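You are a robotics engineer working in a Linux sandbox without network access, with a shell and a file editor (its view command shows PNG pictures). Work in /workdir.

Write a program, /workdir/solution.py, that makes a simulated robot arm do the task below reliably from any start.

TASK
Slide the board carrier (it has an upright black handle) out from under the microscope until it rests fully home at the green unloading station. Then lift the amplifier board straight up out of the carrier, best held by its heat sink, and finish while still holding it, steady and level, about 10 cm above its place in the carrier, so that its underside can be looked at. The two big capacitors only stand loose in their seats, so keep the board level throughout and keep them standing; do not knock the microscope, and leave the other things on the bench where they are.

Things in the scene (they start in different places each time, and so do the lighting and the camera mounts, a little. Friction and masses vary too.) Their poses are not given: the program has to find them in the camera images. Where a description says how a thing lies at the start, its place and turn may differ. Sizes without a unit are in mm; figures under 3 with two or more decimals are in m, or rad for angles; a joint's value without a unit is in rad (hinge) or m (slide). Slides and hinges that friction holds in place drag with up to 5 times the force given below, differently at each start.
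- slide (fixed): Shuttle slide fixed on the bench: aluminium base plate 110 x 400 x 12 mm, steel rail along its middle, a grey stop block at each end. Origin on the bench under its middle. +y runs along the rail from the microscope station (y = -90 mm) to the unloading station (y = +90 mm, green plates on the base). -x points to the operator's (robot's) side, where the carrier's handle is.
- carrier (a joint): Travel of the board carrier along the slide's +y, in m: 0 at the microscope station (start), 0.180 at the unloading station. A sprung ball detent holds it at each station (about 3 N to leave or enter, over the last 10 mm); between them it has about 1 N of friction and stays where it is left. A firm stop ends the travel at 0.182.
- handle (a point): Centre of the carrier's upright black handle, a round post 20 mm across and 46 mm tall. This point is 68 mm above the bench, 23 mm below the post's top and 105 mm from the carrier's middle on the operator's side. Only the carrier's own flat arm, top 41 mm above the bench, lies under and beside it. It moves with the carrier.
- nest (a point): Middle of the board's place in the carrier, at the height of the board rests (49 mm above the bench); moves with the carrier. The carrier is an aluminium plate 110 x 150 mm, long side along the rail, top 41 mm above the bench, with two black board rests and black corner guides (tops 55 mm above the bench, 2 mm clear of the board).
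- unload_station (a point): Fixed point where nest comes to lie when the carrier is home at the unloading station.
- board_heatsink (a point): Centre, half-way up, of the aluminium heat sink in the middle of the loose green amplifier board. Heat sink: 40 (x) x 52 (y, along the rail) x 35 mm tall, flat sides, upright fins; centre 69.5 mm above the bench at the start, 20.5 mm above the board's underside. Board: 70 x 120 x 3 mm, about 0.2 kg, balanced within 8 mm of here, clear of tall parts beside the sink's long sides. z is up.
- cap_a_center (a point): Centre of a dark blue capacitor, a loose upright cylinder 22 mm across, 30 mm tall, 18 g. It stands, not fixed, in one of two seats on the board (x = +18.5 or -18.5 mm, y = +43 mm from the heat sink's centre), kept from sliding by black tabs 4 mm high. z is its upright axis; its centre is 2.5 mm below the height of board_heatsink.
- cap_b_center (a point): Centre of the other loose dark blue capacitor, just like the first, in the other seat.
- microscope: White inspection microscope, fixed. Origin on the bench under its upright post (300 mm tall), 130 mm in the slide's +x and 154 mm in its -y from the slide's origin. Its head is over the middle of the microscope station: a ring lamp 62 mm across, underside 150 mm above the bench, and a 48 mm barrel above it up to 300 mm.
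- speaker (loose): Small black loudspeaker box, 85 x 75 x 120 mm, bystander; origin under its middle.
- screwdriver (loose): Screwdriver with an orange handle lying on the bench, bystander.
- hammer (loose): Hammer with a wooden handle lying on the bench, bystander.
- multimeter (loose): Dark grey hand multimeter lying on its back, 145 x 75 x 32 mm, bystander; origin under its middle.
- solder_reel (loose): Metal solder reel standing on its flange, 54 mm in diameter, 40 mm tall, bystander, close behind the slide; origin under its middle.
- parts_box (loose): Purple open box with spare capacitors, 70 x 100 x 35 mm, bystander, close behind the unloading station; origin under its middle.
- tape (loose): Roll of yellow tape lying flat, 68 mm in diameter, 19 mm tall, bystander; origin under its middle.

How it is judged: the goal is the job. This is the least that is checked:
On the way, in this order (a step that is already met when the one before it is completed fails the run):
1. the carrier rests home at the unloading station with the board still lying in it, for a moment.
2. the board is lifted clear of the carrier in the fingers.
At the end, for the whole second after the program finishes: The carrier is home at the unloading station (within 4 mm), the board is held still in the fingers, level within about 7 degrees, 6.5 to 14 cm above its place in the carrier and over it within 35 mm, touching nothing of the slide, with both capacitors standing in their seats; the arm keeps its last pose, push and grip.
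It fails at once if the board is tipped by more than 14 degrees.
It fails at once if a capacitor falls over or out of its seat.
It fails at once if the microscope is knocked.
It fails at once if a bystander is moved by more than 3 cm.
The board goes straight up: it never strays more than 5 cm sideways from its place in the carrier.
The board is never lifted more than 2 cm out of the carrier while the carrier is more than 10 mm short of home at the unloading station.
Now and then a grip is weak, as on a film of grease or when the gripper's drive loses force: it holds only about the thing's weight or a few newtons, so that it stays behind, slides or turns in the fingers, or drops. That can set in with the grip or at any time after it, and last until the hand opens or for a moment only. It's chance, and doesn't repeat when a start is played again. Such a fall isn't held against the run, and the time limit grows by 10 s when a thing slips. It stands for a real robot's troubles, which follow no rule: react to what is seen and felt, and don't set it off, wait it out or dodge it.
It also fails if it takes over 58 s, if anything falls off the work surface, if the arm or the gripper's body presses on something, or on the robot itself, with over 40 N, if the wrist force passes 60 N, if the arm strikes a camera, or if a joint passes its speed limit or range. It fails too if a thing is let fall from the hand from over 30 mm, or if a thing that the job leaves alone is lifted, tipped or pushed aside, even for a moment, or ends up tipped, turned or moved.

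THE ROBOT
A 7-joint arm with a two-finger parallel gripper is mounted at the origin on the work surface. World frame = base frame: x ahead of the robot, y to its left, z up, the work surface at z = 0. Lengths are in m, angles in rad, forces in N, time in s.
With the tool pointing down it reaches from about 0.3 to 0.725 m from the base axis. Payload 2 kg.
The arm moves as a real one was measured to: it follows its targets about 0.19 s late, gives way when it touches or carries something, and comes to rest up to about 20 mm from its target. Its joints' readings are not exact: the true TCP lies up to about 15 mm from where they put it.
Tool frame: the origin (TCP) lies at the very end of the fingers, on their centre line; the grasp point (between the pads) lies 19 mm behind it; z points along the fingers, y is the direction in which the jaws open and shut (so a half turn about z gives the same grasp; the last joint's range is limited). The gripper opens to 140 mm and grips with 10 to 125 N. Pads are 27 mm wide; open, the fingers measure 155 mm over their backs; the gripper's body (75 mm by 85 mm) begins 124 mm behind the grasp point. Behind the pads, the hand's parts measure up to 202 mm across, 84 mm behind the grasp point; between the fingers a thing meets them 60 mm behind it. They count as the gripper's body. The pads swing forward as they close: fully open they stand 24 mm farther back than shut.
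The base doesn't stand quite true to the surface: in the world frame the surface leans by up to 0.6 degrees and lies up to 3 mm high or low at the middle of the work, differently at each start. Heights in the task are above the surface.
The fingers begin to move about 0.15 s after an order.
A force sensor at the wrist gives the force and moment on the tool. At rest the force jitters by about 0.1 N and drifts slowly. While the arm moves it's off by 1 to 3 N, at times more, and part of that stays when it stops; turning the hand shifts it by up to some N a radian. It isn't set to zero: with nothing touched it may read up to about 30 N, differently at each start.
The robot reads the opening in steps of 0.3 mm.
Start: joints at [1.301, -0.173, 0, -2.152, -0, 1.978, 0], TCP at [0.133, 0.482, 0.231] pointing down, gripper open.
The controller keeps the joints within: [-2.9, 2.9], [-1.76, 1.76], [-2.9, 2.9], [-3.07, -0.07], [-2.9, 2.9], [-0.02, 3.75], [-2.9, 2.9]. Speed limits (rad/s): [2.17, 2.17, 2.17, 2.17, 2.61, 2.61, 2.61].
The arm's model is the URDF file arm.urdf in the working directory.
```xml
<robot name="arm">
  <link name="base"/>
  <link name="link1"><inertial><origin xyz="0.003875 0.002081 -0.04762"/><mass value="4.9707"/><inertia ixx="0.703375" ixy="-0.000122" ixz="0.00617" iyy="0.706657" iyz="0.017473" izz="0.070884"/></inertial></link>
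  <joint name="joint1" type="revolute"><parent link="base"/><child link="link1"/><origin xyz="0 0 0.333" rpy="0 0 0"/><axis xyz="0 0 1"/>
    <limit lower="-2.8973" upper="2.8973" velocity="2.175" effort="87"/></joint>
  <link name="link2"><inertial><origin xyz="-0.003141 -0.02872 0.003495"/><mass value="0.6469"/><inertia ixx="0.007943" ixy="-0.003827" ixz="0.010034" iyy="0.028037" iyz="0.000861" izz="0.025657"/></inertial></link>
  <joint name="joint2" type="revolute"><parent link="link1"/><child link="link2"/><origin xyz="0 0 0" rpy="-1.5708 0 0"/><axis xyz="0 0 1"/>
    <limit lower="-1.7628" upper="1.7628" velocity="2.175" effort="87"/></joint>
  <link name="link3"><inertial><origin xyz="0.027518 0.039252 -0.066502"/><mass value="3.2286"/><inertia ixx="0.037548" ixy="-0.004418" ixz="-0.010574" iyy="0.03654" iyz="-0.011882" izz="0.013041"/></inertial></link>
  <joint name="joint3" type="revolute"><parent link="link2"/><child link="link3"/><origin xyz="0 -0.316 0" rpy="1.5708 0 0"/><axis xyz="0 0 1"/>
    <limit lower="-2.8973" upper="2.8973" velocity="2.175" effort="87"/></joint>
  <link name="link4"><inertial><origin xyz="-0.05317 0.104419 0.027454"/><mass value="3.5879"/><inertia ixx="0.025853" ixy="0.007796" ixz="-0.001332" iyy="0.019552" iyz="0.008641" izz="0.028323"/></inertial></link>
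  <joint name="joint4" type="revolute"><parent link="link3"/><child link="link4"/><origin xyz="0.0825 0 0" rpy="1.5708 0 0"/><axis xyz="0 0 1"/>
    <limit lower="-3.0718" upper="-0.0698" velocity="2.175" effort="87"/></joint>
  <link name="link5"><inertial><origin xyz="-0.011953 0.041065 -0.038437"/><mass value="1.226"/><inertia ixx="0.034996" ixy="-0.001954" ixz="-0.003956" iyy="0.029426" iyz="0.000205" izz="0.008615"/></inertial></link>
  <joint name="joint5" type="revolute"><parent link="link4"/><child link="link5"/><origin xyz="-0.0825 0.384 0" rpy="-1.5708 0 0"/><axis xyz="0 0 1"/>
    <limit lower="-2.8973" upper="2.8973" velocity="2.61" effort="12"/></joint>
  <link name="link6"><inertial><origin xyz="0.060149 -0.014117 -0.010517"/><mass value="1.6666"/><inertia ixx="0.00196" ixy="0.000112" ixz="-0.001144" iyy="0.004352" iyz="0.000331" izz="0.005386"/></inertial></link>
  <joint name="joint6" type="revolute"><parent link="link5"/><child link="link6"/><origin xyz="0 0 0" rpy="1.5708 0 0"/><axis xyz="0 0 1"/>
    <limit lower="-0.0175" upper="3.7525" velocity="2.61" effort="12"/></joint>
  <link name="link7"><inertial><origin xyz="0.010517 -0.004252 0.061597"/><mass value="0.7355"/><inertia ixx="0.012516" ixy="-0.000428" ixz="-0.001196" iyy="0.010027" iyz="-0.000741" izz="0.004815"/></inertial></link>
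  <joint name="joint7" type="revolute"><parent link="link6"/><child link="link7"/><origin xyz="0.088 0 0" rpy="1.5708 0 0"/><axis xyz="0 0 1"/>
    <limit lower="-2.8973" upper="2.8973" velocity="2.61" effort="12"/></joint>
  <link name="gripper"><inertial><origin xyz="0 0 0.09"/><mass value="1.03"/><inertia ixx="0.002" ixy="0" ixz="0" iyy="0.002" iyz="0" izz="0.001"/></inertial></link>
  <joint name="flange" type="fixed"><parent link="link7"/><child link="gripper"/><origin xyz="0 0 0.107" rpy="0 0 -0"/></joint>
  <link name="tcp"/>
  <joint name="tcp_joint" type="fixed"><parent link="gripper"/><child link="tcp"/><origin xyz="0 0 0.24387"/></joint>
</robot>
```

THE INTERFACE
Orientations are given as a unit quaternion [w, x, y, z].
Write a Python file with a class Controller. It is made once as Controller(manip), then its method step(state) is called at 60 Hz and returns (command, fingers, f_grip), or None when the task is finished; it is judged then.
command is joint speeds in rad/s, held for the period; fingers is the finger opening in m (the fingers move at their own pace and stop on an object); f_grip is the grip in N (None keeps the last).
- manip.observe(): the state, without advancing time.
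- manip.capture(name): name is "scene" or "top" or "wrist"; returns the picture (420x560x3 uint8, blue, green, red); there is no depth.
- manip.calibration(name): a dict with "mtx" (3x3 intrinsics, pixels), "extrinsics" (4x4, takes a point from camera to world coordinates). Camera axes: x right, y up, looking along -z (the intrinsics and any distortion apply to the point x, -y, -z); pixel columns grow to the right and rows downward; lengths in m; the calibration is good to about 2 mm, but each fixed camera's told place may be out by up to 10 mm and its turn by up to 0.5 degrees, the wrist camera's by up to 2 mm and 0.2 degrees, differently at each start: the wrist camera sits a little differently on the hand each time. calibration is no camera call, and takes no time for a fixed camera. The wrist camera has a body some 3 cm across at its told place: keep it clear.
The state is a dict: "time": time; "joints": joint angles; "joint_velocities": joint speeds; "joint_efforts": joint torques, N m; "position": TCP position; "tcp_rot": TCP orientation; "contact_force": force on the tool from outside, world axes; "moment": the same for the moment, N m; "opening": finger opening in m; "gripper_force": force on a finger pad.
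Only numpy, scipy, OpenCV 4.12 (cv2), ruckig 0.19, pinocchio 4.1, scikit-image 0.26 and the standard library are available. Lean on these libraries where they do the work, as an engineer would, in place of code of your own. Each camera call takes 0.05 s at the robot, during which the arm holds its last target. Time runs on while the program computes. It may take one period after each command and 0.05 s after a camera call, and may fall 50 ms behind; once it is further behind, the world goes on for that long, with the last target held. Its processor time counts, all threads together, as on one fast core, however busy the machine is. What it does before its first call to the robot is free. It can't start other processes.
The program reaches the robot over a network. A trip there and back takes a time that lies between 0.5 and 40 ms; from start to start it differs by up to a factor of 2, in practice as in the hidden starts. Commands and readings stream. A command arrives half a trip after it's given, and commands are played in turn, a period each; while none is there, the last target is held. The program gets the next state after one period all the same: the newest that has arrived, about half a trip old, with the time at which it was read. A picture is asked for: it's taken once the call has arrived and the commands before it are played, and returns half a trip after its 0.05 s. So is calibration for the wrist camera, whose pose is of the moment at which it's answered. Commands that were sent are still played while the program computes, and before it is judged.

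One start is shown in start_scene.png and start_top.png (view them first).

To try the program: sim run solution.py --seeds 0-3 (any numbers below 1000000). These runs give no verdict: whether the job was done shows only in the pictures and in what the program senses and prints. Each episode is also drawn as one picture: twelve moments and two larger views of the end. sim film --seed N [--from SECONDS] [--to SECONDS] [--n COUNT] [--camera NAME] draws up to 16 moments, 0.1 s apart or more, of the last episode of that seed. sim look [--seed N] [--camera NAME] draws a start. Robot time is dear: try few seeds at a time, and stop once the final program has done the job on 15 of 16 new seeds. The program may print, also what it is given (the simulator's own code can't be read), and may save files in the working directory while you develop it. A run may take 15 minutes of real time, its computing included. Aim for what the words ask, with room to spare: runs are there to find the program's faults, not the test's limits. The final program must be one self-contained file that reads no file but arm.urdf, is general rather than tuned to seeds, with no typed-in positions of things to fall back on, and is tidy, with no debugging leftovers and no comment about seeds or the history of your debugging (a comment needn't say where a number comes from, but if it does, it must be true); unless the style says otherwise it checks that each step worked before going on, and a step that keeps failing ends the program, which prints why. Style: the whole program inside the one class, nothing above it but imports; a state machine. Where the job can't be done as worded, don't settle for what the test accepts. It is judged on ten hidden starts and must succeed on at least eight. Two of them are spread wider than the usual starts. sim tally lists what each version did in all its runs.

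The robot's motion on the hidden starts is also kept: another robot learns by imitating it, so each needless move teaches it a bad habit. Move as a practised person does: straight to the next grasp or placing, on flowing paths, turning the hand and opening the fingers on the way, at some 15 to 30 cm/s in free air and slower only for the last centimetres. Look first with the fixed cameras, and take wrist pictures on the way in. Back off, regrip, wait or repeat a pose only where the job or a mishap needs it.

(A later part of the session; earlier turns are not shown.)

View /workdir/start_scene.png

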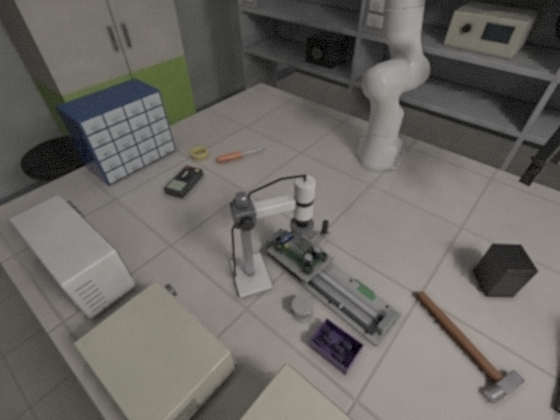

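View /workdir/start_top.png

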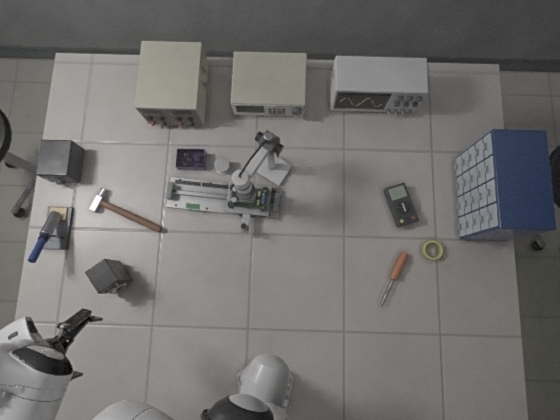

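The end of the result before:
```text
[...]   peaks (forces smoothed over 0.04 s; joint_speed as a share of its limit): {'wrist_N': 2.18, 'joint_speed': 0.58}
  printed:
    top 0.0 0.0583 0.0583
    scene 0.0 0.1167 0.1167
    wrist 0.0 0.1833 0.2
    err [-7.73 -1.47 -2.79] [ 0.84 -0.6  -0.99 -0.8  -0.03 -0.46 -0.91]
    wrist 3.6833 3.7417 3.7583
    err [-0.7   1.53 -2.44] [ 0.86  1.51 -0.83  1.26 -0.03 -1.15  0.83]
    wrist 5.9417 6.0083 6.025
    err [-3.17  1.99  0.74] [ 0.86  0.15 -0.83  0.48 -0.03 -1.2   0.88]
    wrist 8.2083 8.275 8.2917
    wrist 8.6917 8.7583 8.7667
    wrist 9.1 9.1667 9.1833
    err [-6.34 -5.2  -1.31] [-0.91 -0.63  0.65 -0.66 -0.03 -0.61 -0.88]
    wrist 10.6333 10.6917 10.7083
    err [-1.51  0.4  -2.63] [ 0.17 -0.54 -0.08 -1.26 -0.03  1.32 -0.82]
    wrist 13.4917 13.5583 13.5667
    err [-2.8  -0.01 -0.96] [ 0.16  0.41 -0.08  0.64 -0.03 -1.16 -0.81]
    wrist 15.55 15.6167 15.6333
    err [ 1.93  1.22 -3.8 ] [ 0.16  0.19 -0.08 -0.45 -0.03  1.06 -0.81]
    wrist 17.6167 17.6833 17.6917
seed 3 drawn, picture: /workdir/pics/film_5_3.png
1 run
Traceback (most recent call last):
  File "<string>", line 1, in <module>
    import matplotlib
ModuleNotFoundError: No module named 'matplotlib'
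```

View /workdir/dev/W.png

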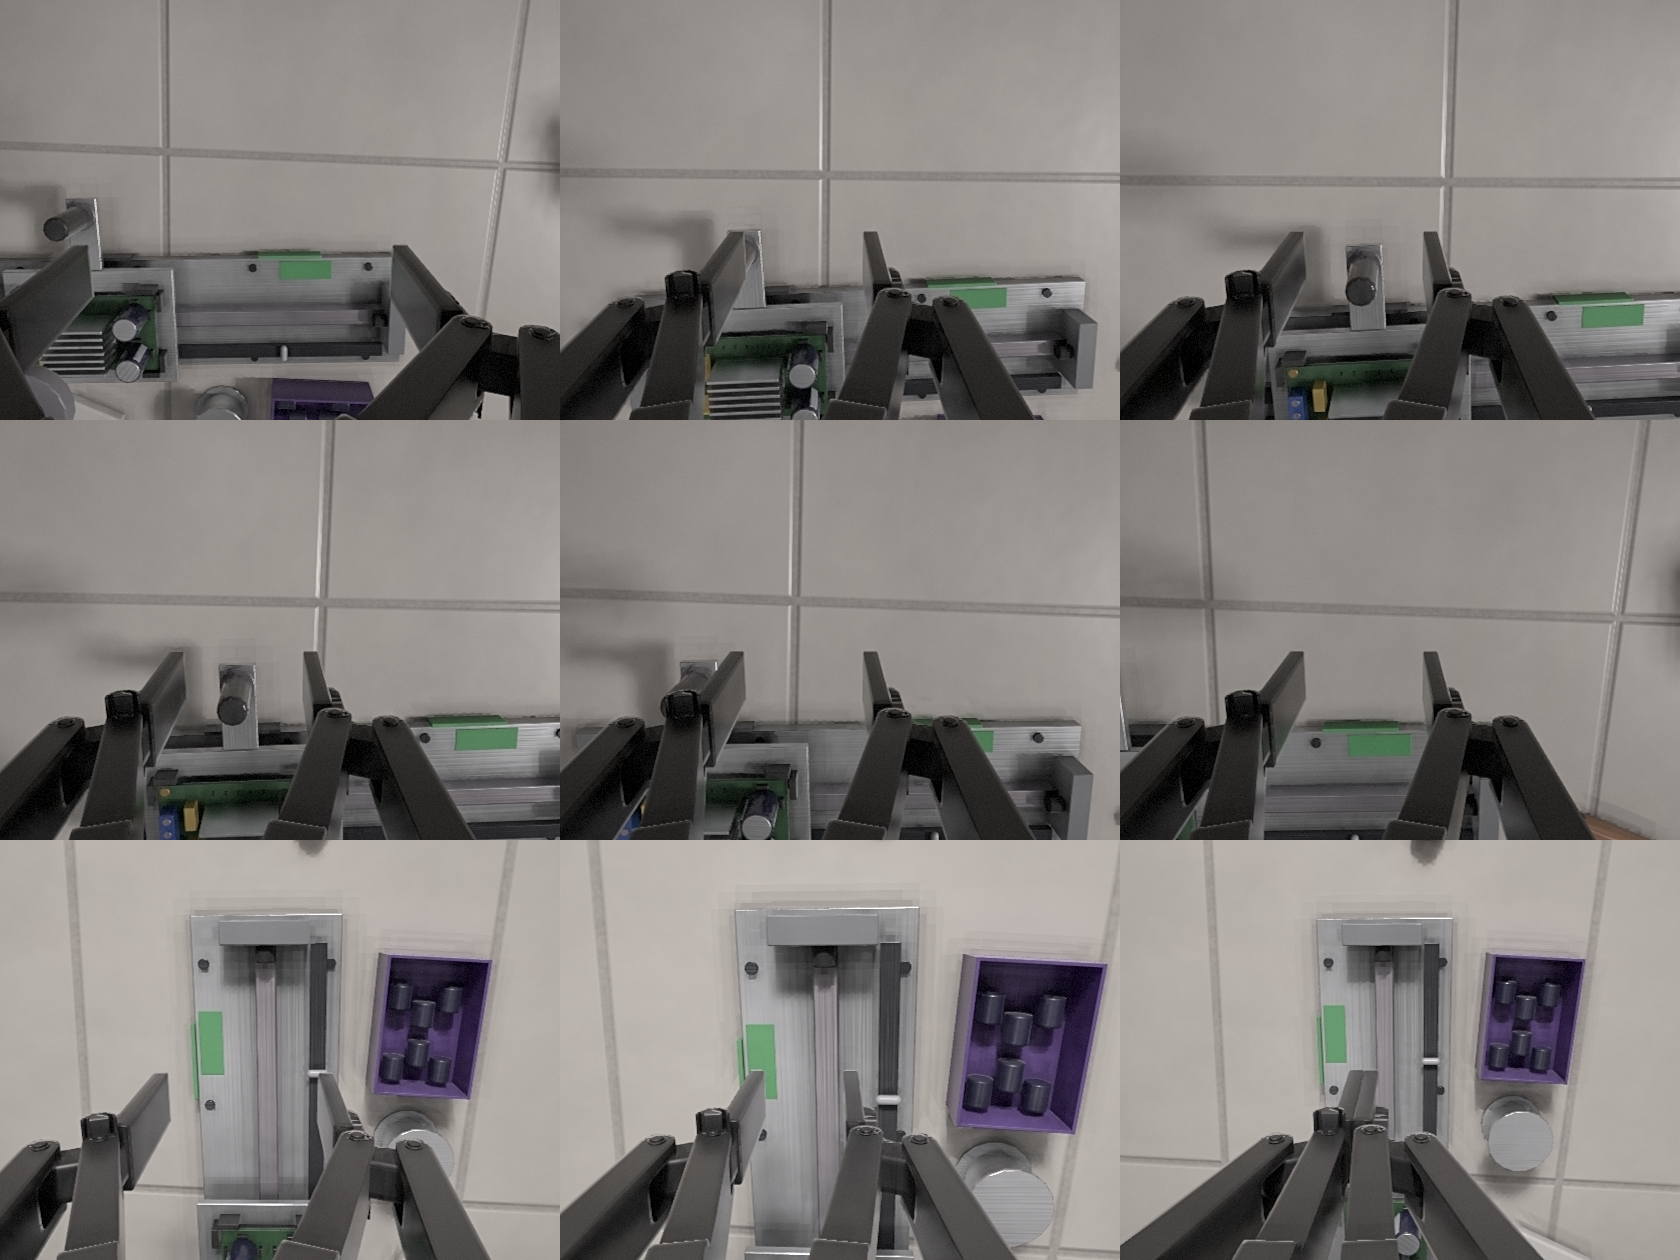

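```bash
cd /workdir; cat > dev/plot.py <<'E'
import cv2,numpy as np
def plot(rows,fn,W=1500,H=170):
    out=[]
    for name,t,ys in rows:
        im=np.full((H,W,3),255,np.uint8);ys=np.array(ys,float);lo,hi=np.nanmin(ys),np.nanmax(ys);hi+=1e-9;t=np.array(t)
        X=lambda a:(a-t[0])/(t[-1]-t[0])*(W-60)+55;Y=lambda y:H-8-(y-lo)/(hi-lo)*(H-16)
        for s in range(int(t[0]),int(t[-1])+1): cv2.line(im,(int(X(s)),0),(int(X(s)),H),(225,)*3);cv2.putText(im,str(s),(int(X(s)),H-2),0,.35,(0,0,0))
        cv2.line(im,(0,int(Y(0))),(W,int(Y(0))),(200,)*3) if lo<0<hi else 0
        for y,c in zip(ys,[(0,0,220),(0,150,0),(220,0,0),(0,0,0),(200,0,200),(0,160,200),(200,200,0)]): cv2.polylines(im,[np.int32(np.c_[X(t),Y(y)]*8)],False,c,1,cv2.LINE_AA,3)
        cv2.putText(im,f'{hi:.3g}',(0,12),0,.4,(0,0,0));cv2.putText(im,f'{lo:.3g}',(0,H-4),0,.4,(0,0,0));cv2.putText(im,name,(0,H//2),0,.45,(0,0,0));im[-1]=0
        out.append(im)
    cv2.imwrite(fn,np.vstack(out))
E
cat > dev/d1.py <<'E'
import pickle,numpy as np,sys
from plot import plot
log,pics=pickle.load(open('e1.pkl','rb'))
t=np.array([l[0]['time'] for l in log]);q=np.array([l[0]['joints'] for l in log]);c=np.array([l[1] for l in log]);v=np.array([l[0]['joint_velocities'] for l in log])
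F=np.array([l[0]['contact_force'] for l in log])
vc=np.gradient(c,axis=0)*60
plot([(f'j{j+1}',t,[np.degrees(c-q)[:,j],np.degrees(vc[:,j])*.1,np.degrees(v[:,j])*.1]) for j in range(7)]+[('F',t,(F-F[0]).T),('op',t,[[l[0]['opening'] for l in log]])],'P.png')
for j in range(7):
  best=[]
  for d in range(0,8):
    m=(abs(v[:,j])>.02); m[:10]=0
    e=(np.roll(c,d,0)-q)[m,j];a=np.gradient(v[:,j])*60;A=np.c_[v[m,j],np.sign(v[m,j]),np.ones(m.sum()),a[m]]
    if m.sum()<10: continue
    x=np.linalg.lstsq(A,e,rcond=None)[0];best.append((np.std(A@x-e),d,x.round(4)))
  if best: print(j,min(best,key=lambda b:b[0]),best[0])
print(np.round(np.diff(t)[500:560]*1000))
E
cd dev; python d1.py
```

View /workdir/dev/P.png

```text
0 (np.float64(0.007323000922337438), 5, array([ 0.1234,  0.0108, -0.0002,  0.0048])) (np.float64(0.010582169814736905), 0, array([0.203 , 0.0138, 0.0023, 0.0131]))
1 (np.float64(0.00903030714765593), 7, array([ 0.1815,  0.009 , -0.0055,  0.013 ])) (np.float64(0.011391685078259462), 0, array([ 0.2651,  0.0118, -0.0058,  0.0345]))
2 (np.float64(0.008646608446126197), 7, array([-0.22  ,  0.0138,  0.007 ,  0.0088])) (np.float64(0.008951791491738066), 0, array([-0.1458,  0.0125,  0.0069,  0.0105]))
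3 (np.float64(0.00792888108487958), 7, array([ 0.1896,  0.0084, -0.0015,  0.0031])) (np.float64(0.009560298974231631), 0, array([ 0.2932,  0.0091, -0.0012,  0.0255]))
5 (np.float64(0.004762384840418622), 7, array([ 0.1031,  0.0216, -0.0029,  0.0049])) (np.float64(0.00574963387928643), 0, array([ 0.1893,  0.0228, -0.0029,  0.0187]))
6 (np.float64(0.008119524876145862), 4, array([0.1551, 0.0178, 0.0034, 0.0063])) (np.float64(0.011154607955541298), 0, array([0.2177, 0.0183, 0.0045, 0.0157]))
[ 17.  17.  17.  17.  17.  17.  17.  17.  17.  17.  17.  17.  17.  17.
  17. 100.  17.  17.  17.  17.  17.  17.  17.  17.  17.  17.  17.  17.
  17.  17.  17.  17.  17.  17.  17.  17.  17.  17.  17.  17.  17.  17.
  17.  17.  17.  17.  17.  17.  17.  17.  17.  17.  17.  17.  17.  17.
  17.  17.  17.  17.]
```

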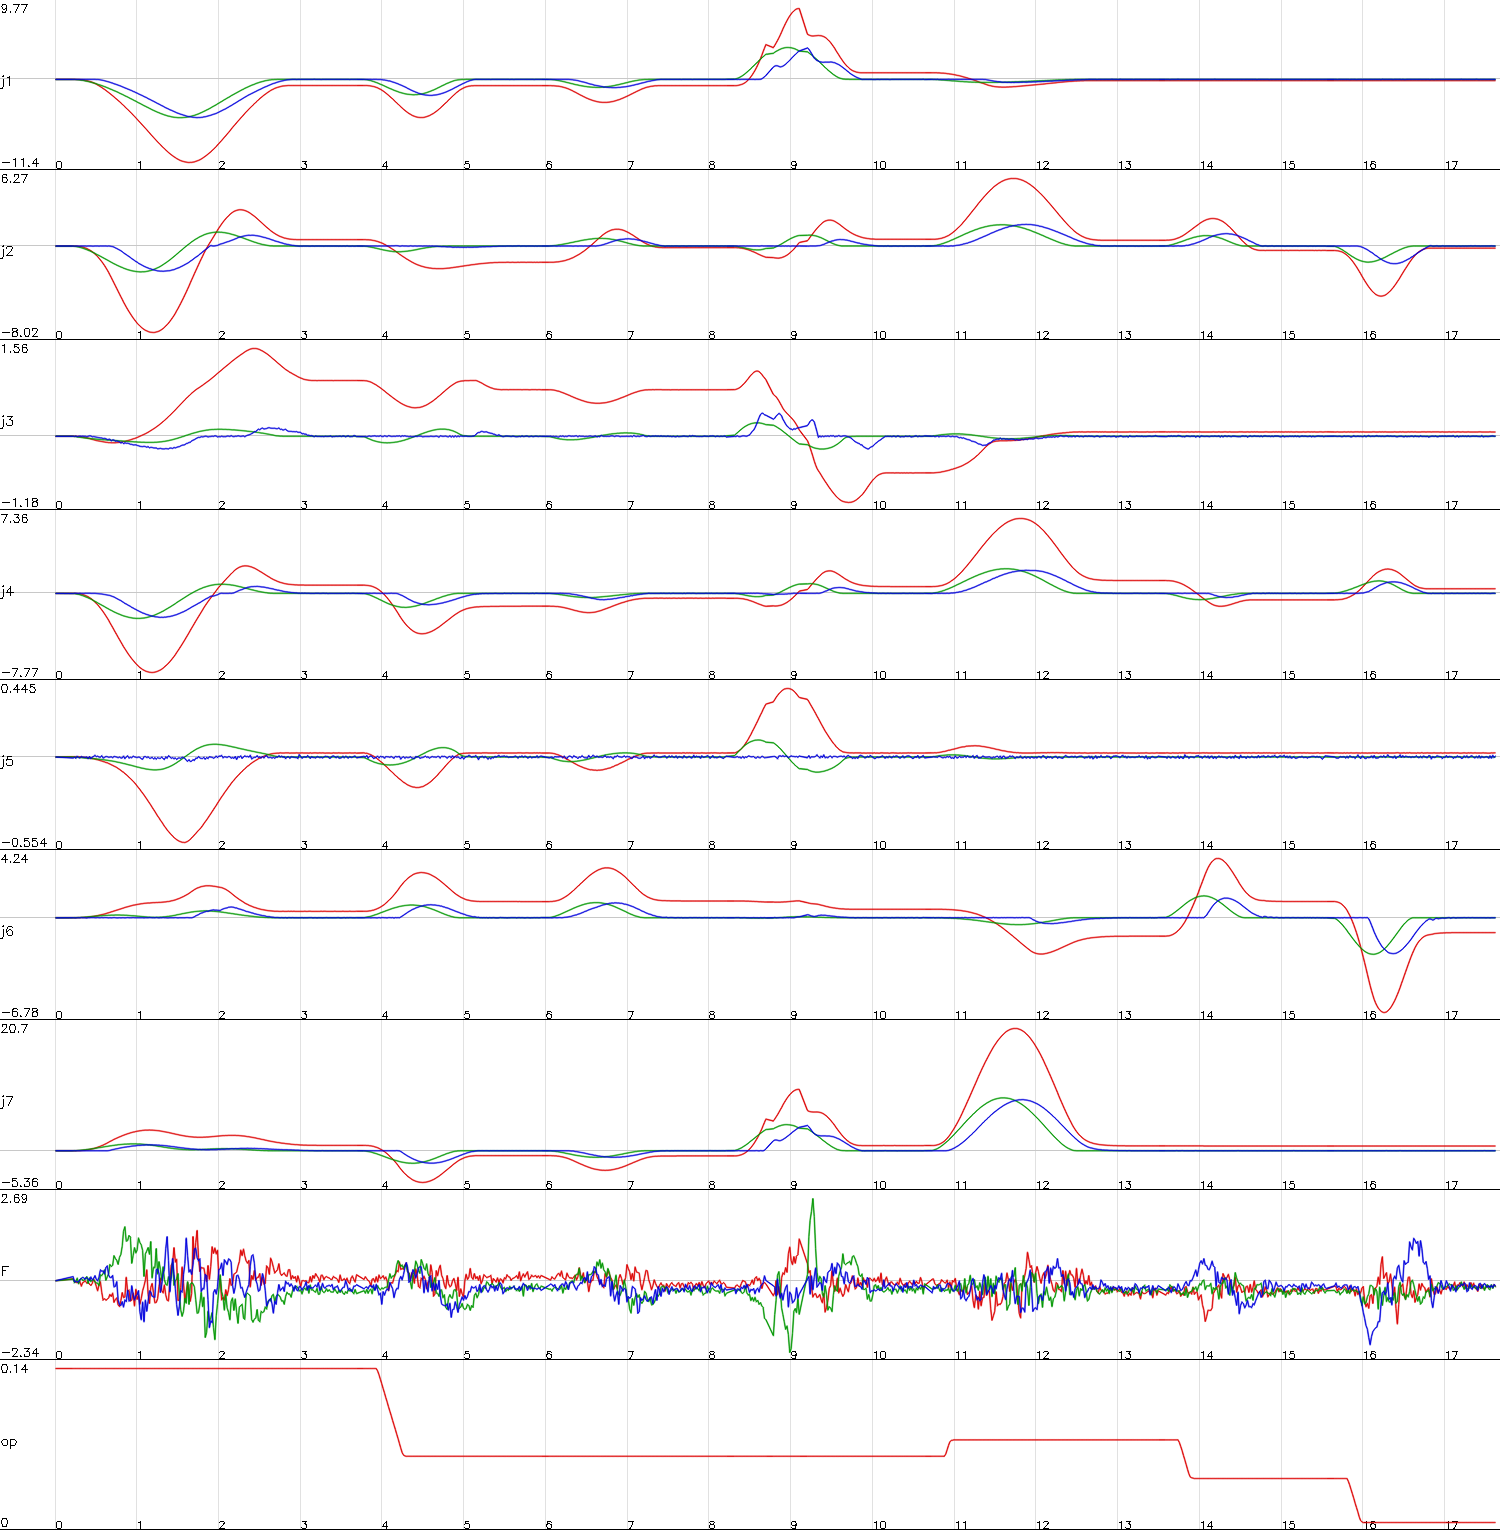

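```bash
cd /workdir/dev; cat > d2.py <<'E'
import pickle,numpy as np,cv2,pinocchio as pin
from plot import plot
np.set_printoptions(precision=4,suppress=True)
log,pics=pickle.load(open('e1.pkl','rb'))
m=pin.buildModelFromUrdf('../arm.urdf');d=m.createData();f=m.getFrameId('tcp')
t=np.array([l[0]['time'] for l in log]);q=np.array([l[0]['joints'] for l in log]);c=np.array([l[1] for l in log]);v=np.array([l[0]['joint_velocities'] for l in log])
T=np.array([l[0]['joint_efforts']-pin.computeGeneralizedGravity(m,d,l[0]['joints']) for l in log])
plot([(f'j{j+1}',t,[T[:,j],(np.roll(c,2,0)-q-.17*v)[:,j]*100*(t>.3)]) for j in range(7)],'P.png')
for p in pics[2:]:
    pin.framesForwardKinematics(m,d,p['o2']['joints']);X=np.linalg.inv(d.oMf[f].homogeneous)@p['cal']['extrinsics'];print(X[:3,3],pin.log3(X[:3,:3]), d.oMf[f].translation-p['o2']['position'])
cv2.imwrite('Z.png',np.vstack([cv2.resize(pics[3]['im'][180:420,0:420],None,fx=3.5,fy=3.5,interpolation=cv2.INTER_CUBIC),cv2.resize(pics[5]['im'][210:420,130:550],None,fx=3.5,fy=3.5,interpolation=cv2.INTER_CUBIC)]))
E
python d2.py
```

View /workdir/dev/P.png

View /workdir/dev/Z.png

```text
[-0.0831 -0.0165 -0.2235] [ 2.0887 -2.0873 -0.2614] [-0.  0. -0.]
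[-0.083  -0.0165 -0.2235] [ 2.0887 -2.0873 -0.2614] [-0.  0. -0.]
[-0.0831 -0.0165 -0.2235] [ 2.0887 -2.0873 -0.2614] [ 0.  0. -0.]
[-0.083  -0.0165 -0.2235] [ 2.0887 -2.0873 -0.2614] [ 0.  0. -0.]
[-0.083  -0.0165 -0.2235] [ 2.0887 -2.0873 -0.2614] [ 0.  0. -0.]
[-0.0831 -0.0165 -0.2235] [ 2.0886 -2.0874 -0.2614] [-0.  0. -0.]
[-0.0831 -0.0165 -0.2235] [ 2.0887 -2.0874 -0.2614] [-0.  0. -0.]
[-0.083  -0.0166 -0.2235] [ 2.0887 -2.0873 -0.2614] [-0.  0. -0.]
[-0.0831 -0.0165 -0.2235] [ 2.0886 -2.0874 -0.2614] [-0.  0. -0.]
[-0.083  -0.0166 -0.2235] [ 2.0887 -2.0873 -0.2614] [-0.  0. -0.]
```

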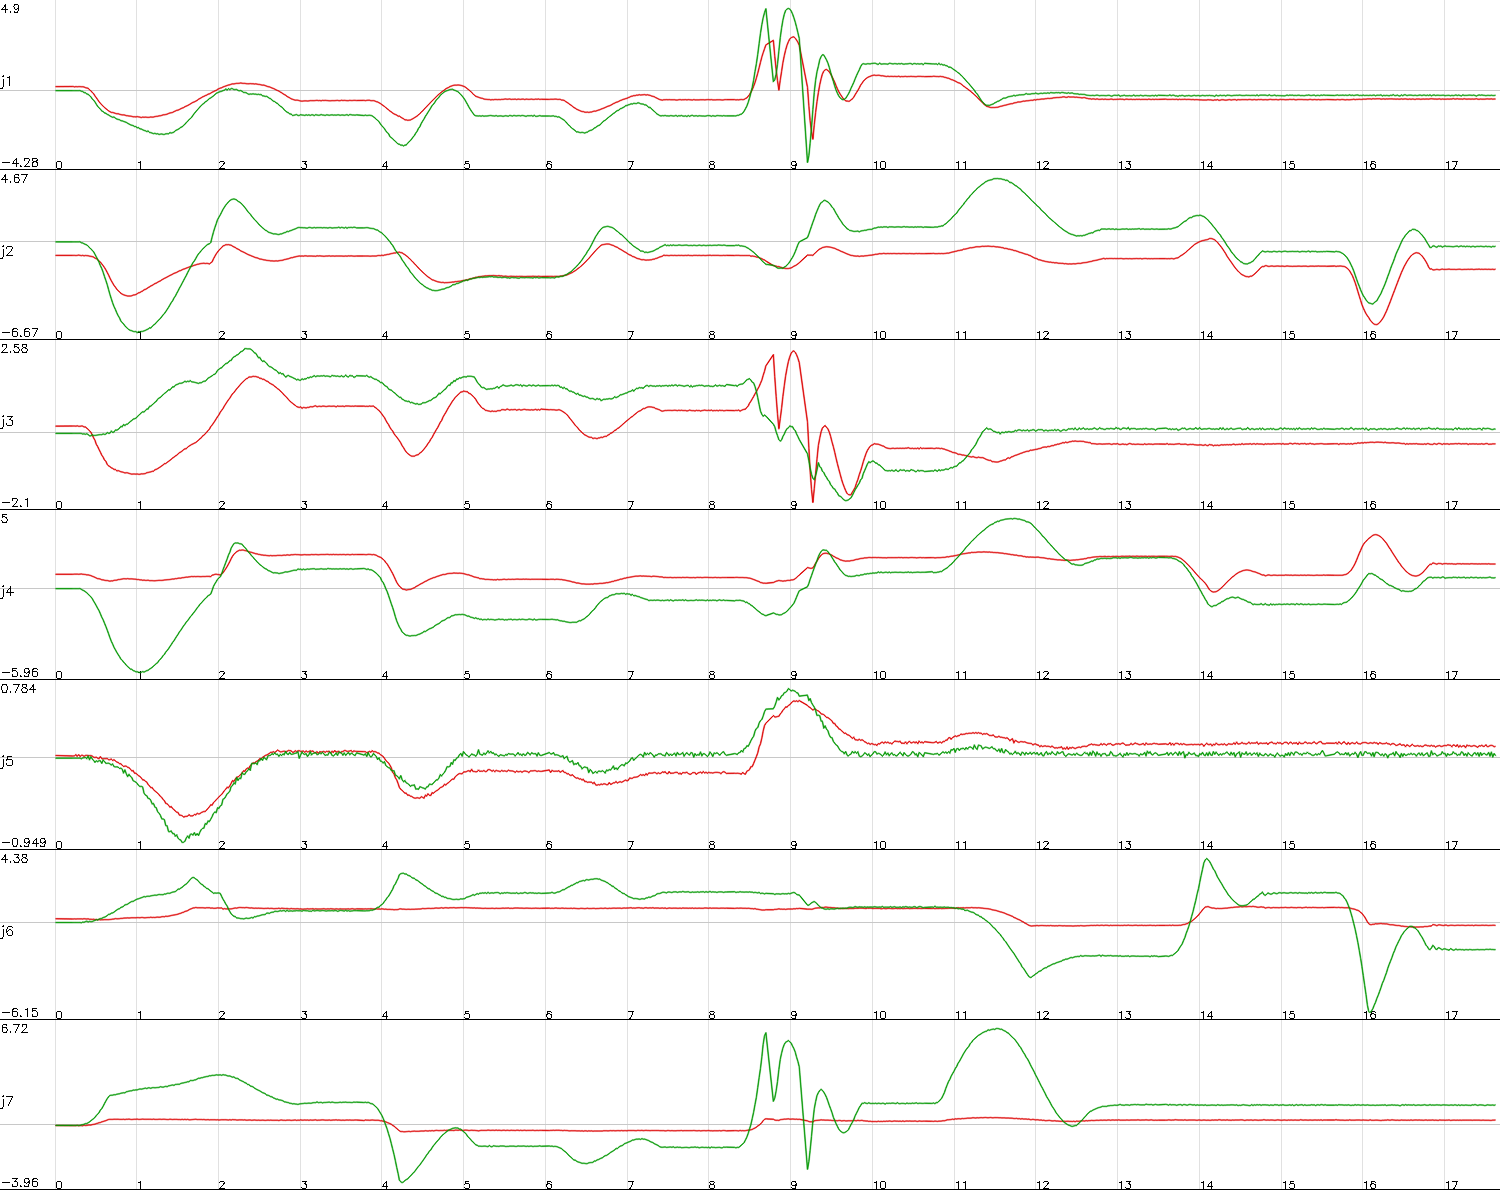

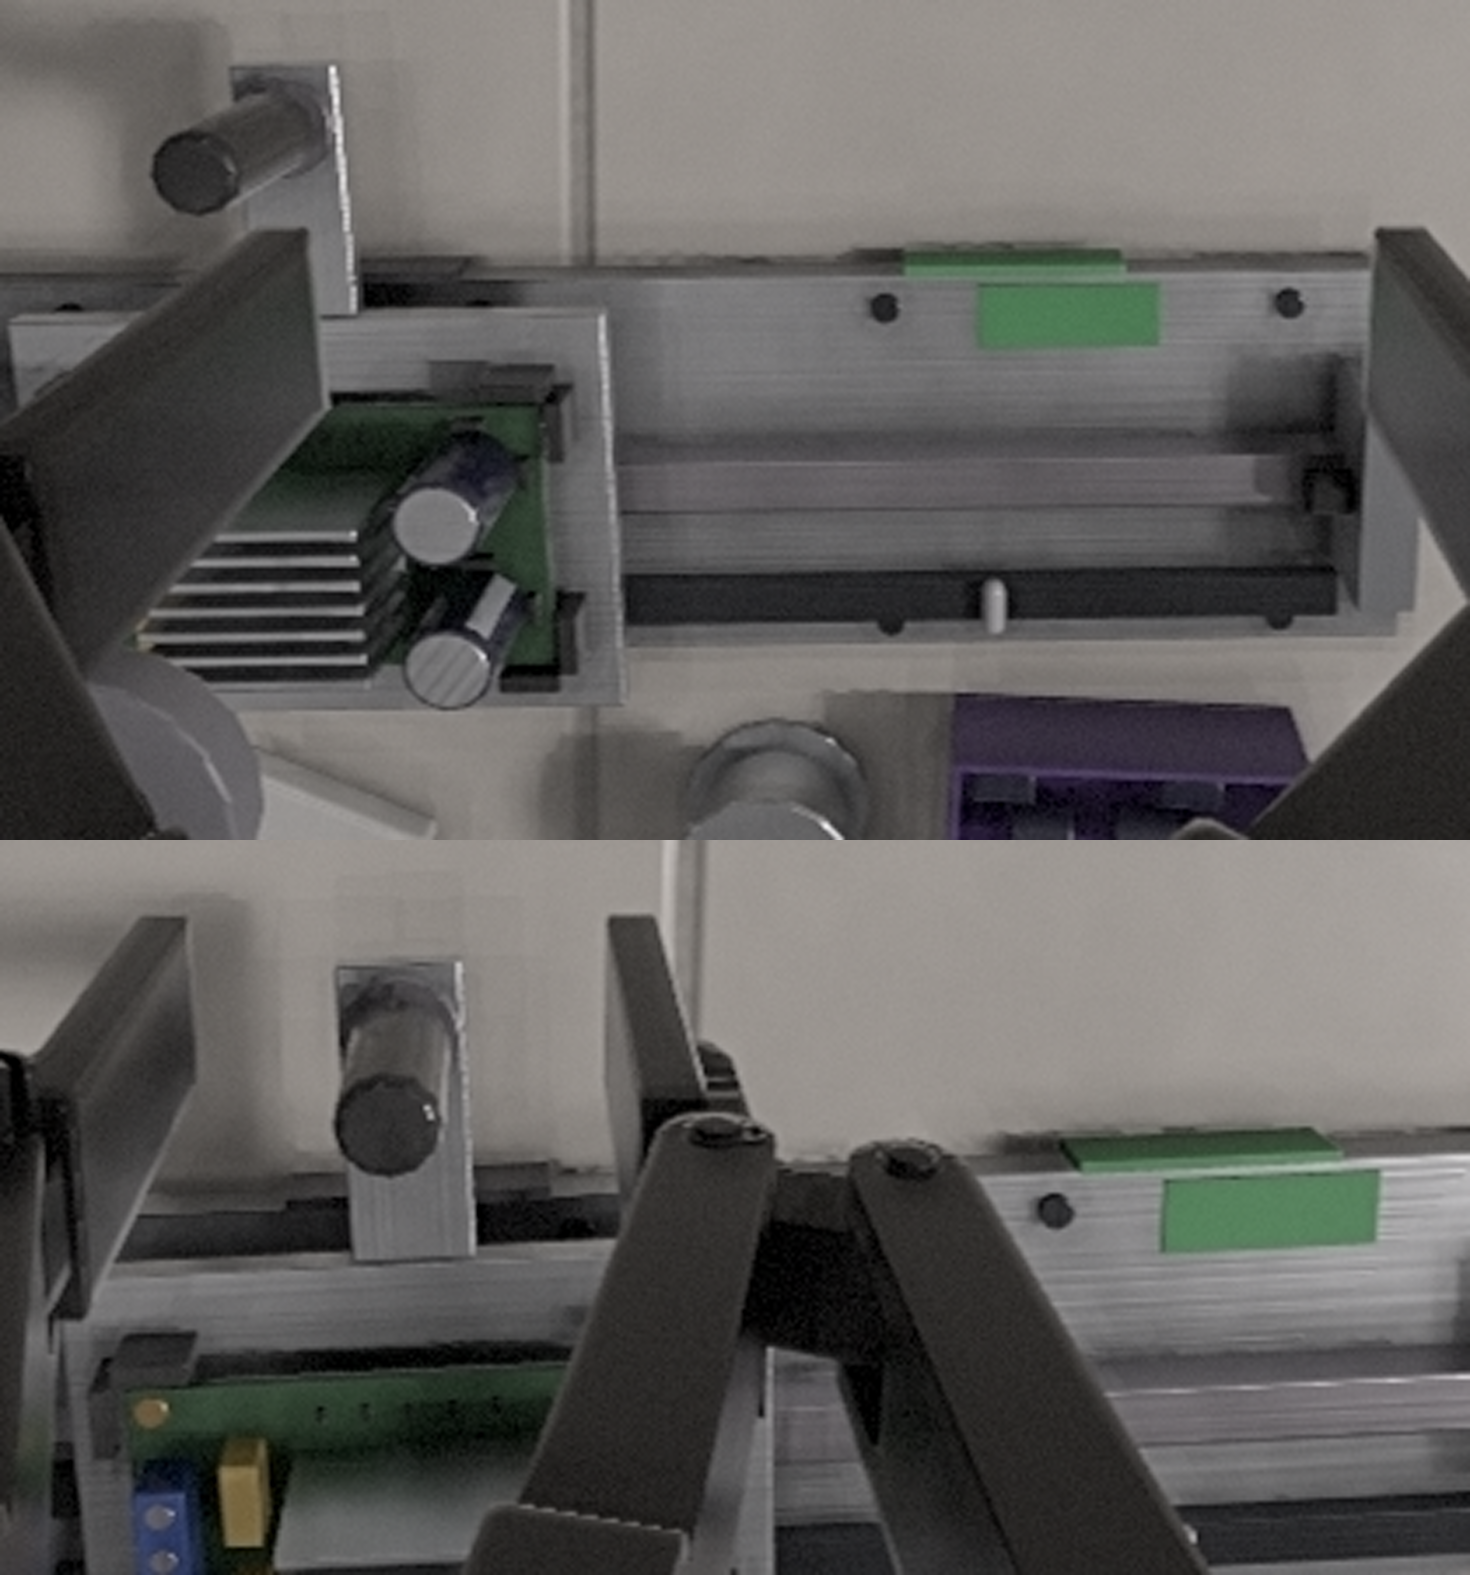

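```bash
cd /workdir/dev; cat > d3.py <<'E'
import pickle,numpy as np,cv2,pinocchio as pin
from plot import plot
np.set_printoptions(precision=3,suppress=True,linewidth=160)
log,pics=pickle.load(open('e1.pkl','rb'))
m=pin.buildModelFromUrdf('../arm.urdf');d=m.createData()
t=np.array([l[0]['time'] for l in log]);q=np.array([l[0]['joints'] for l in log]);c=np.array([l[1] for l in log]);v=np.array([l[0]['joint_velocities'] for l in log])
G=np.array([pin.computeGeneralizedGravity(m,d,x) for x in q])
T=np.array([l[0]['joint_efforts'] for l in log])-G
ok=(t>.3)&((t<8.5)|(t>9.5))
for fr in ('gripper','tcp'):
 f=m.getFrameId(fr);Js=[pin.computeFrameJacobian(m,d,x,f,pin.LOCAL_WORLD_ALIGNED).copy() for x in q]
 for dl in (1,2,3,4,5):
  e=np.roll(c,dl,0)-q;A=[]
  for i in range(len(t)):
    J=Js[i];a=J[:3].T@J[:3];b=J[3:].T@J[3:]
    A.append(np.c_[np.diag(e[i]),a@e[i],b@e[i],-np.diag(v[i]),-a@v[i],-b@v[i],np.eye(7),np.diag(G[i])[:,[1,3]]])
  A=np.array(A);x=np.linalg.lstsq(A[ok].reshape(-1,A.shape[2]),T[ok].ravel(),rcond=None)[0]
  print(fr,dl,np.std((A@x-T)[ok],0),'\n ',x[:9],x[9:18])
a=np.gradient(v,axis=0)*60
R=np.array([l[0]['joint_efforts']-pin.rnea(m,d,q[i],v[i],a[i]) for i,l in enumerate(log)])
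for j in range(7):
    k=ok&(abs(v[:,j])>.02)
    if k.sum()>10:
        A=np.c_[np.sign(v[k,j]),v[k,j],a[k,j],np.ones(k.sum())];x=np.linalg.lstsq(A,R[k,j],rcond=None)[0];print(j,x,np.std(A@x-R[k,j]))
E
python d3.py
```

```text
gripper 1 [0.267 0.255 0.178 0.276 0.109 0.187 0.176] 
  [ 24.08   26.599  61.044  22.997  51.283  22.294  10.927 179.273   3.358] [ 5.866  5.884 19.431  5.929  4.012  3.261  2.148 23.717  0.657]
gripper 2 [0.237 0.217 0.158 0.233 0.095 0.154 0.148] 
  [ 28.105  27.436  58.769  24.259  49.604  23.515  11.954 212.41    4.826] [ 6.14   6.107 18.13   6.187  3.604  3.345  2.205 26.86   0.895]
gripper 3 [0.199 0.176 0.133 0.185 0.077 0.119 0.115] 
  [ 32.26   28.015  55.968  25.123  47.284  24.492  12.64  252.756   6.658] [ 6.283  6.299 16.235  6.323  2.882  3.324  2.166 30.151  1.152]
gripper 4 [0.15  0.13  0.104 0.131 0.058 0.082 0.079] 
  [ 36.12   28.411  52.751  25.414  44.768  25.232  12.839 300.316   8.726] [ 6.22   6.485 13.547  6.313  1.942  3.199  2.02  33.27   1.387]
gripper 5 [0.092 0.081 0.076 0.074 0.038 0.047 0.042] 
  [ 39.091  28.831  49.399  24.982  42.773  25.825  12.522 353.216  10.764] [ 5.887  6.704  9.957  6.145  0.932  2.986  1.784 35.641  1.548]
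tcp 1 [0.228 0.255 0.189 0.409 0.12  0.197 0.177] 
  [ 28.919  38.305  66.068  23.074 -63.867  22.171  10.926 117.288   3.272] [ 7.224  7.576 12.777  6.399  1.609  3.717  2.164 11.088  0.62 ]
tcp 2 [0.202 0.23  0.182 0.392 0.112 0.185 0.151] 
  [ 32.111  40.942  65.517  25.162 -62.998  23.116  12.357 134.082   4.166] [ 7.331  7.898 11.664  6.816  1.865  3.79   2.297 12.343  0.747]
tcp 3 [0.179 0.208 0.175 0.376 0.104 0.182 0.122] 
  [ 34.636  43.622  64.922  27.051 -61.027  23.875  13.688 153.01    5.056] [ 7.21   8.15  10.134  7.119  2.088  3.778  2.364 13.479  0.842]
tcp 4 [0.169 0.193 0.171 0.365 0.096 0.188 0.093] 
  [ 36.005  46.349  64.416  28.563 -57.279  24.511  14.814 173.235   5.757] [ 6.817  8.322  8.15   7.269  2.316  3.691  2.347 14.288  0.877]
tcp 5 [0.18  0.191 0.17  0.358 0.09  0.202 0.072] 
  [ 35.873  49.103  64.131  29.531 -51.379  25.122  15.667 193.188   6.089] [ 6.162  8.397  5.774  7.234  2.542  3.539  2.246 14.501  0.831]
0 [0.793 0.13  0.09  0.158] 0.11218478809154642
1 [ 1.119 -0.537  0.232 -1.959] 0.2527473094971625
2 [ 0.613  1.822 -0.408  0.2  ] 0.10520414423493864
3 [ 0.87  -0.257  0.066  1.525] 0.11158086832181659
5 [ 0.588 -0.028  0.035  0.407] 0.01945723943618429
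6 [0.374 0.043 0.043 0.01 ] 0.01565901224147377
```

```bash
cd /workdir/dev; sed -i "s/for fr in ('gripper','tcp')/for fr in ('gripper',)/; s/(1,2,3,4,5)/(5,6,7,8)/" d3.py; python d3.py | head -8
```

```text
gripper 5 [0.092 0.081 0.076 0.074 0.038 0.047 0.042] 
  [ 39.091  28.831  49.399  24.982  42.773  25.825  12.522 353.216  10.764] [ 5.887  6.704  9.957  6.145  0.932  2.986  1.784 35.641  1.548]
gripper 6 [0.047 0.038 0.067 0.033 0.023 0.023 0.021] 
  [ 40.591  29.555  46.333  23.787  42.025  26.404  11.827 406.875  12.433] [ 5.268  6.971  5.566  5.825 -0.007  2.709  1.499 36.483  1.59 ]
gripper 7 [0.09  0.065 0.092 0.074 0.021 0.033 0.043] 
  [ 40.343  30.775  43.983  21.977  42.863  27.051  11.002 454.298  13.461] [ 4.423  7.252  0.745  5.383 -0.81   2.383  1.212 35.039  1.501]
gripper 8 [0.476 0.558 0.339 0.437 0.246 0.204 0.267] 
  [ 1.483 43.424 75.324 36.389 72.437 28.151  6.768 40.941 -3.776] [ 1.541  5.701  6.216  5.991  2.979  1.87   0.378 -6.886 -0.436]
```

```bash
cd /workdir/dev; cat > geo.py <<'E'
import pickle,numpy as np,cv2
from scipy.optimize import least_squares
from scipy.spatial.transform import Rotation as R
np.set_printoptions(precision=4,suppress=True,linewidth=160)
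def proj(P,cal):
    E=np.linalg.inv(cal['extrinsics']);c=(P@E[:3,:3].T+E[:3,3])*[1,-1,-1];u=c@cal['mtx'].T;return u[...,:2]/u[...,2:]
def back(uv,cal,z,T=np.eye(4)):
    d=np.linalg.inv(cal['mtx'])@[*uv,1]*[1,-1,-1];E=np.linalg.inv(T)@cal['extrinsics'];d=E[:3,:3]@d;return E[:3,3]+d*(z-E[2,3])/d[2]
def pose(x):
    T=np.eye(4);T[:3,3]=x[:3];T[:3,:3]=R.from_rotvec(x[3:]).as_matrix();return T
def rect(im,cal,T,z,xr,yr,s=4):
    # columns: +y , rows: +x
    Y,X=np.meshgrid(np.arange(yr[0],yr[1],1/s),np.arange(xr[0],xr[1],1/s));P=np.stack([X,Y,X*0+z],-1)/1000
    uv=proj(P@T[:3,:3].T+T[:3,3],cal).astype(np.float32);o=cv2.remap(im,uv[...,0],uv[...,1],cv2.INTER_CUBIC);o=cv2.convertScaleAbs(o,alpha=1.4)
    for y in range(yr[0],yr[1],10):
        u=int((y-yr[0])*s);cv2.line(o,(u,0),(u,8),(0,0,255));cv2.putText(o,str(y),(u-10,20),0,.33,(0,0,255))
        for x in range(xr[0],xr[1],10): o[int((x-xr[0])*s),u]=(0,0,255);o[int((x-xr[0])*s),u+1]=(0,255,255)
    for x in range(xr[0],xr[1],10): cv2.putText(o,str(x),(0,int((x-xr[0])*s)+4),0,.33,(0,0,255))
    return o
E
cat > g1.py <<'E'
from geo import *
log,pics=pickle.load(open('e1.pkl','rb'))
for k,pts in ((9,[(191,74),(342,72.5)]),(10,[(175,70),(358.5,66.5)]),(11,[(197,79),(332,77.5)])):
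    a,b=[back(p,pics[k]['cal'],.012) for p in pts];print(a,b,np.linalg.norm(a-b))
print(back(((388+.5)/3.5-.5+130,(1124-840+.5)/3.5-.5+210),pics[5]['cal'],.091))
print(back(((194+.5)/3.5-.5,(172+.5)/3.5-.5+180),pics[3]['cal'],.091))
T=pose(np.array([.522,.03,0,0,0,0.0]))
cv2.imwrite('Z.png',np.vstack([rect(pics[k]['im'],pics[k]['cal'],T,12,(-70,70),(-60,220),5) for k in (3,9)]))
E
python g1.py
```

View /workdir/dev/Z.png

```text
[0.4797 0.2277 0.012 ] [0.588  0.2304 0.012 ] 0.10826877782475149
[0.4776 0.2274 0.012 ] [0.5859 0.231  0.012 ] 0.10842076910533377
[0.4807 0.2258 0.012 ] [0.5888 0.2286 0.012 ] 0.10813679154548309
[ 0.4335 -0.0692  0.091 ]
[ 0.435  -0.0679  0.091 ]
```

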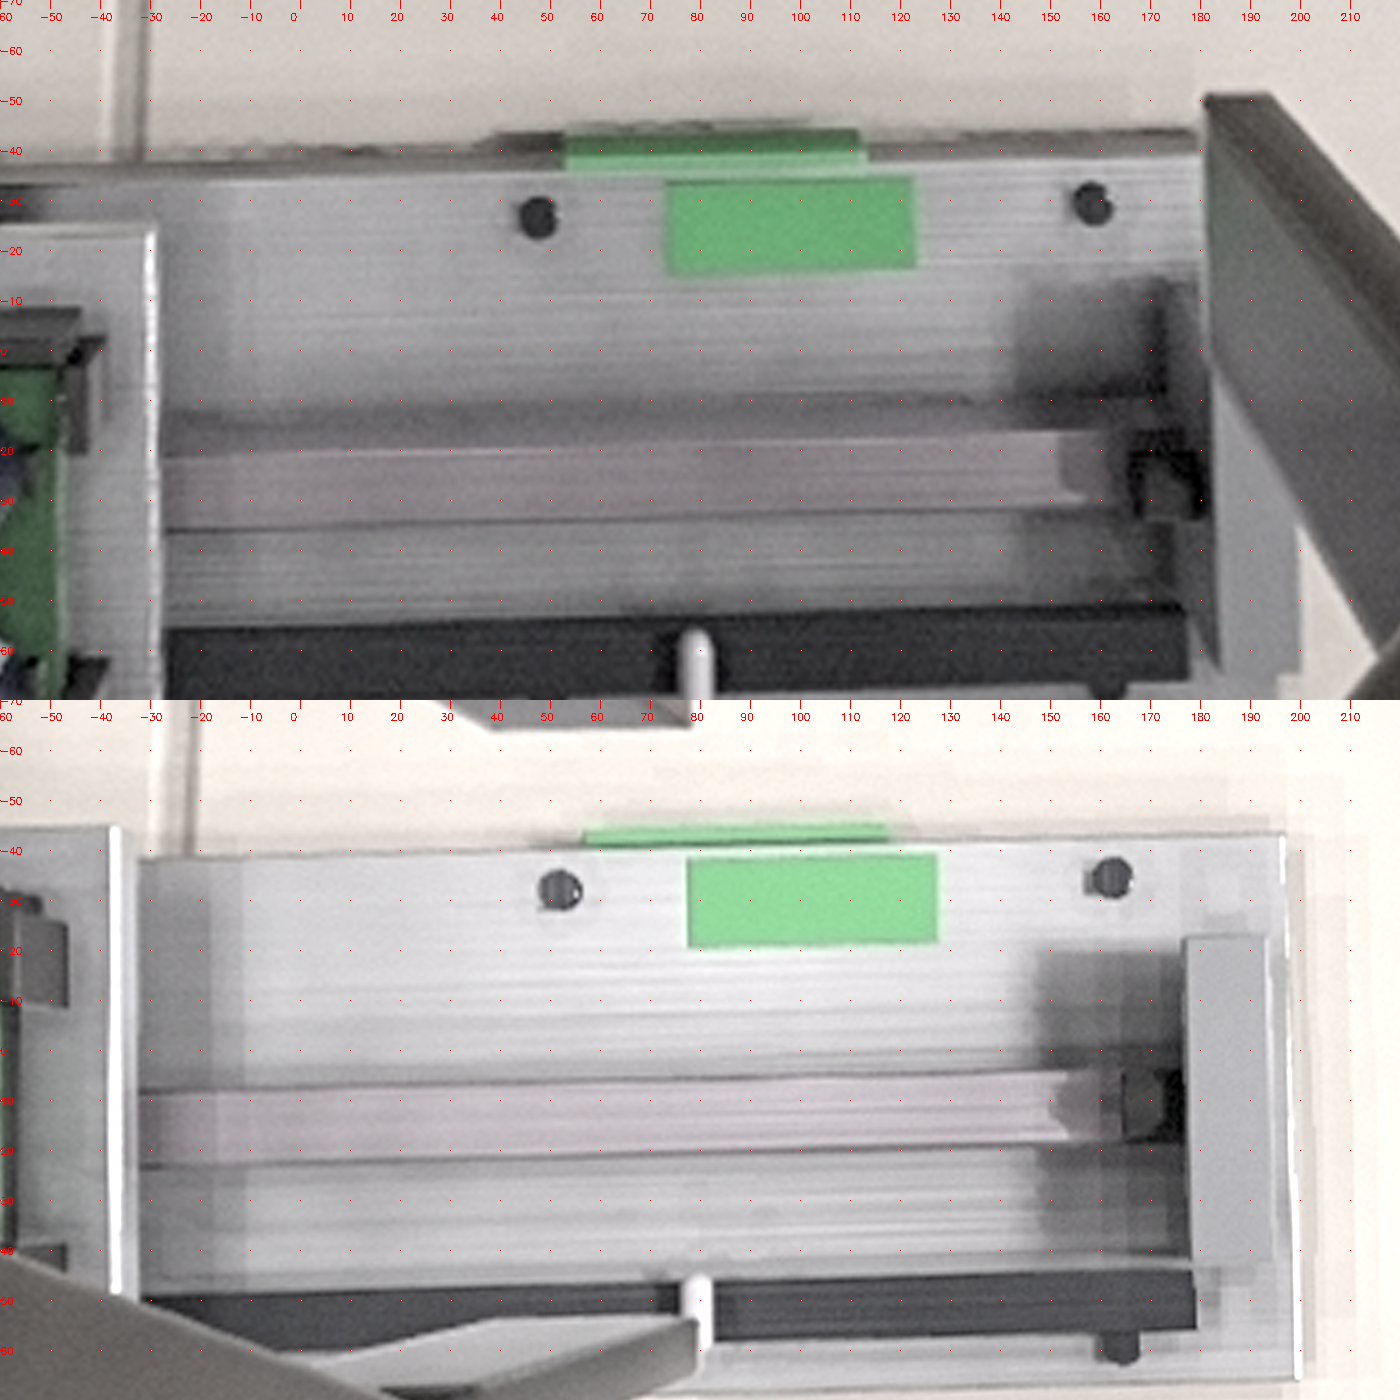

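```bash
cd /workdir/dev; cat > g2.py <<'E'
from geo import *
log,pics=pickle.load(open('e1.pkl','rb'))
f3=lambda u,v:((u+.5)/3.5-.5,(v+.5)/3.5-.5+180)
obs=[((-105,-90,91),f3(194,172)),((-53,80,12.5),f3(977,284)),((-53,130,12.5),f3(1159,282)),((-35,80,12.5),f3(979,348)),((-35,130,12.5),f3(1159,345)),((-55,-15,41),f3(606,310)),((55,-15,41),f3(626,704)),((-55,-165,41),f3(11,315)),((55,200,12),f3(1397,634))]
P=np.array([o[0] for o in obs])/1000;U=np.array([o[1] for o in obs]);cal=pics[3]['cal']
def res(x):
    T=pose(x);return np.r_[(proj(P@T[:3,:3].T+T[:3,3],cal)-U).ravel(),x[3:5]*50]
r=least_squares(res,[.53,.03,0,0,0,0]);print(r.x,r.fun);T=pose(r.x)
for n,u,z in [('scr',(884,307),14),('scr',(1289,303),14),('scr',(891,623),14),('side',(905,262),12),('side',(1126,260),12),('sideb',(905,250),0),('strip',(630,574),12),('strip',(630,624),18),('cap',(434,526),82),('cap',(446,669),82),('fin',(355,536),87),('fin',(357,562),87),('fin',(360,587),87),('fin',(362,612),87),('fin',(365,637),87),('fin',(367,660),87),('brd',(541,406),52),('brd',(554,665),52),('arm',(338,66),41),('arm',(231,68),41),('arm',(357,313),41)]:
    print(n,back(f3(*u),cal,z/1000,T)*1000)
E
python g2.py
```

```text
[ 0.5416  0.0238  0.0031 -0.0053 -0.0284  0.015 ] [ 0.4082  0.7812  0.1805 -0.6215  0.6547 -0.2601 -0.3829 -1.0458  0.214  -0.4131 -0.3892  0.748  -0.3487 -0.5954 -0.1061  0.0234 -0.3121  1.1831 -0.2641
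 -1.4179]
scr [-46.4413  54.5292  14.    ]
scr [-47.1091 164.7524  14.    ]
scr [48.1245 55.3221 14.    ]
side [-58.5594  60.2908  12.    ]
side [-58.883  120.3256  12.    ]
sideb [-58.1016  59.9013   0.    ]
strip [ 33.572  -18.4469  12.    ]
strip [ 45.6081 -17.7922  18.    ]
cap [-17.6655 -47.6849  82.    ]
cap [ 19.301  -47.4662  82.    ]
fin [-17.855 -64.193  87.   ]
fin [-11.3272 -64.264   87.    ]
fin [ -5.0032 -64.0841  87.    ]
fin [  1.3648 -64.1346  87.    ]
fin [  7.78  -63.953  87.   ]
fin [ 13.7219 -63.962   87.    ]
brd [-34.518  -29.4767  52.    ]
brd [ 37.0755 -30.2181  52.    ]
arm [-118.9765  -77.0924   41.    ]
arm [-118.555  -103.2601   41.    ]
arm [-55.1723 -77.6274  41.    ]
```

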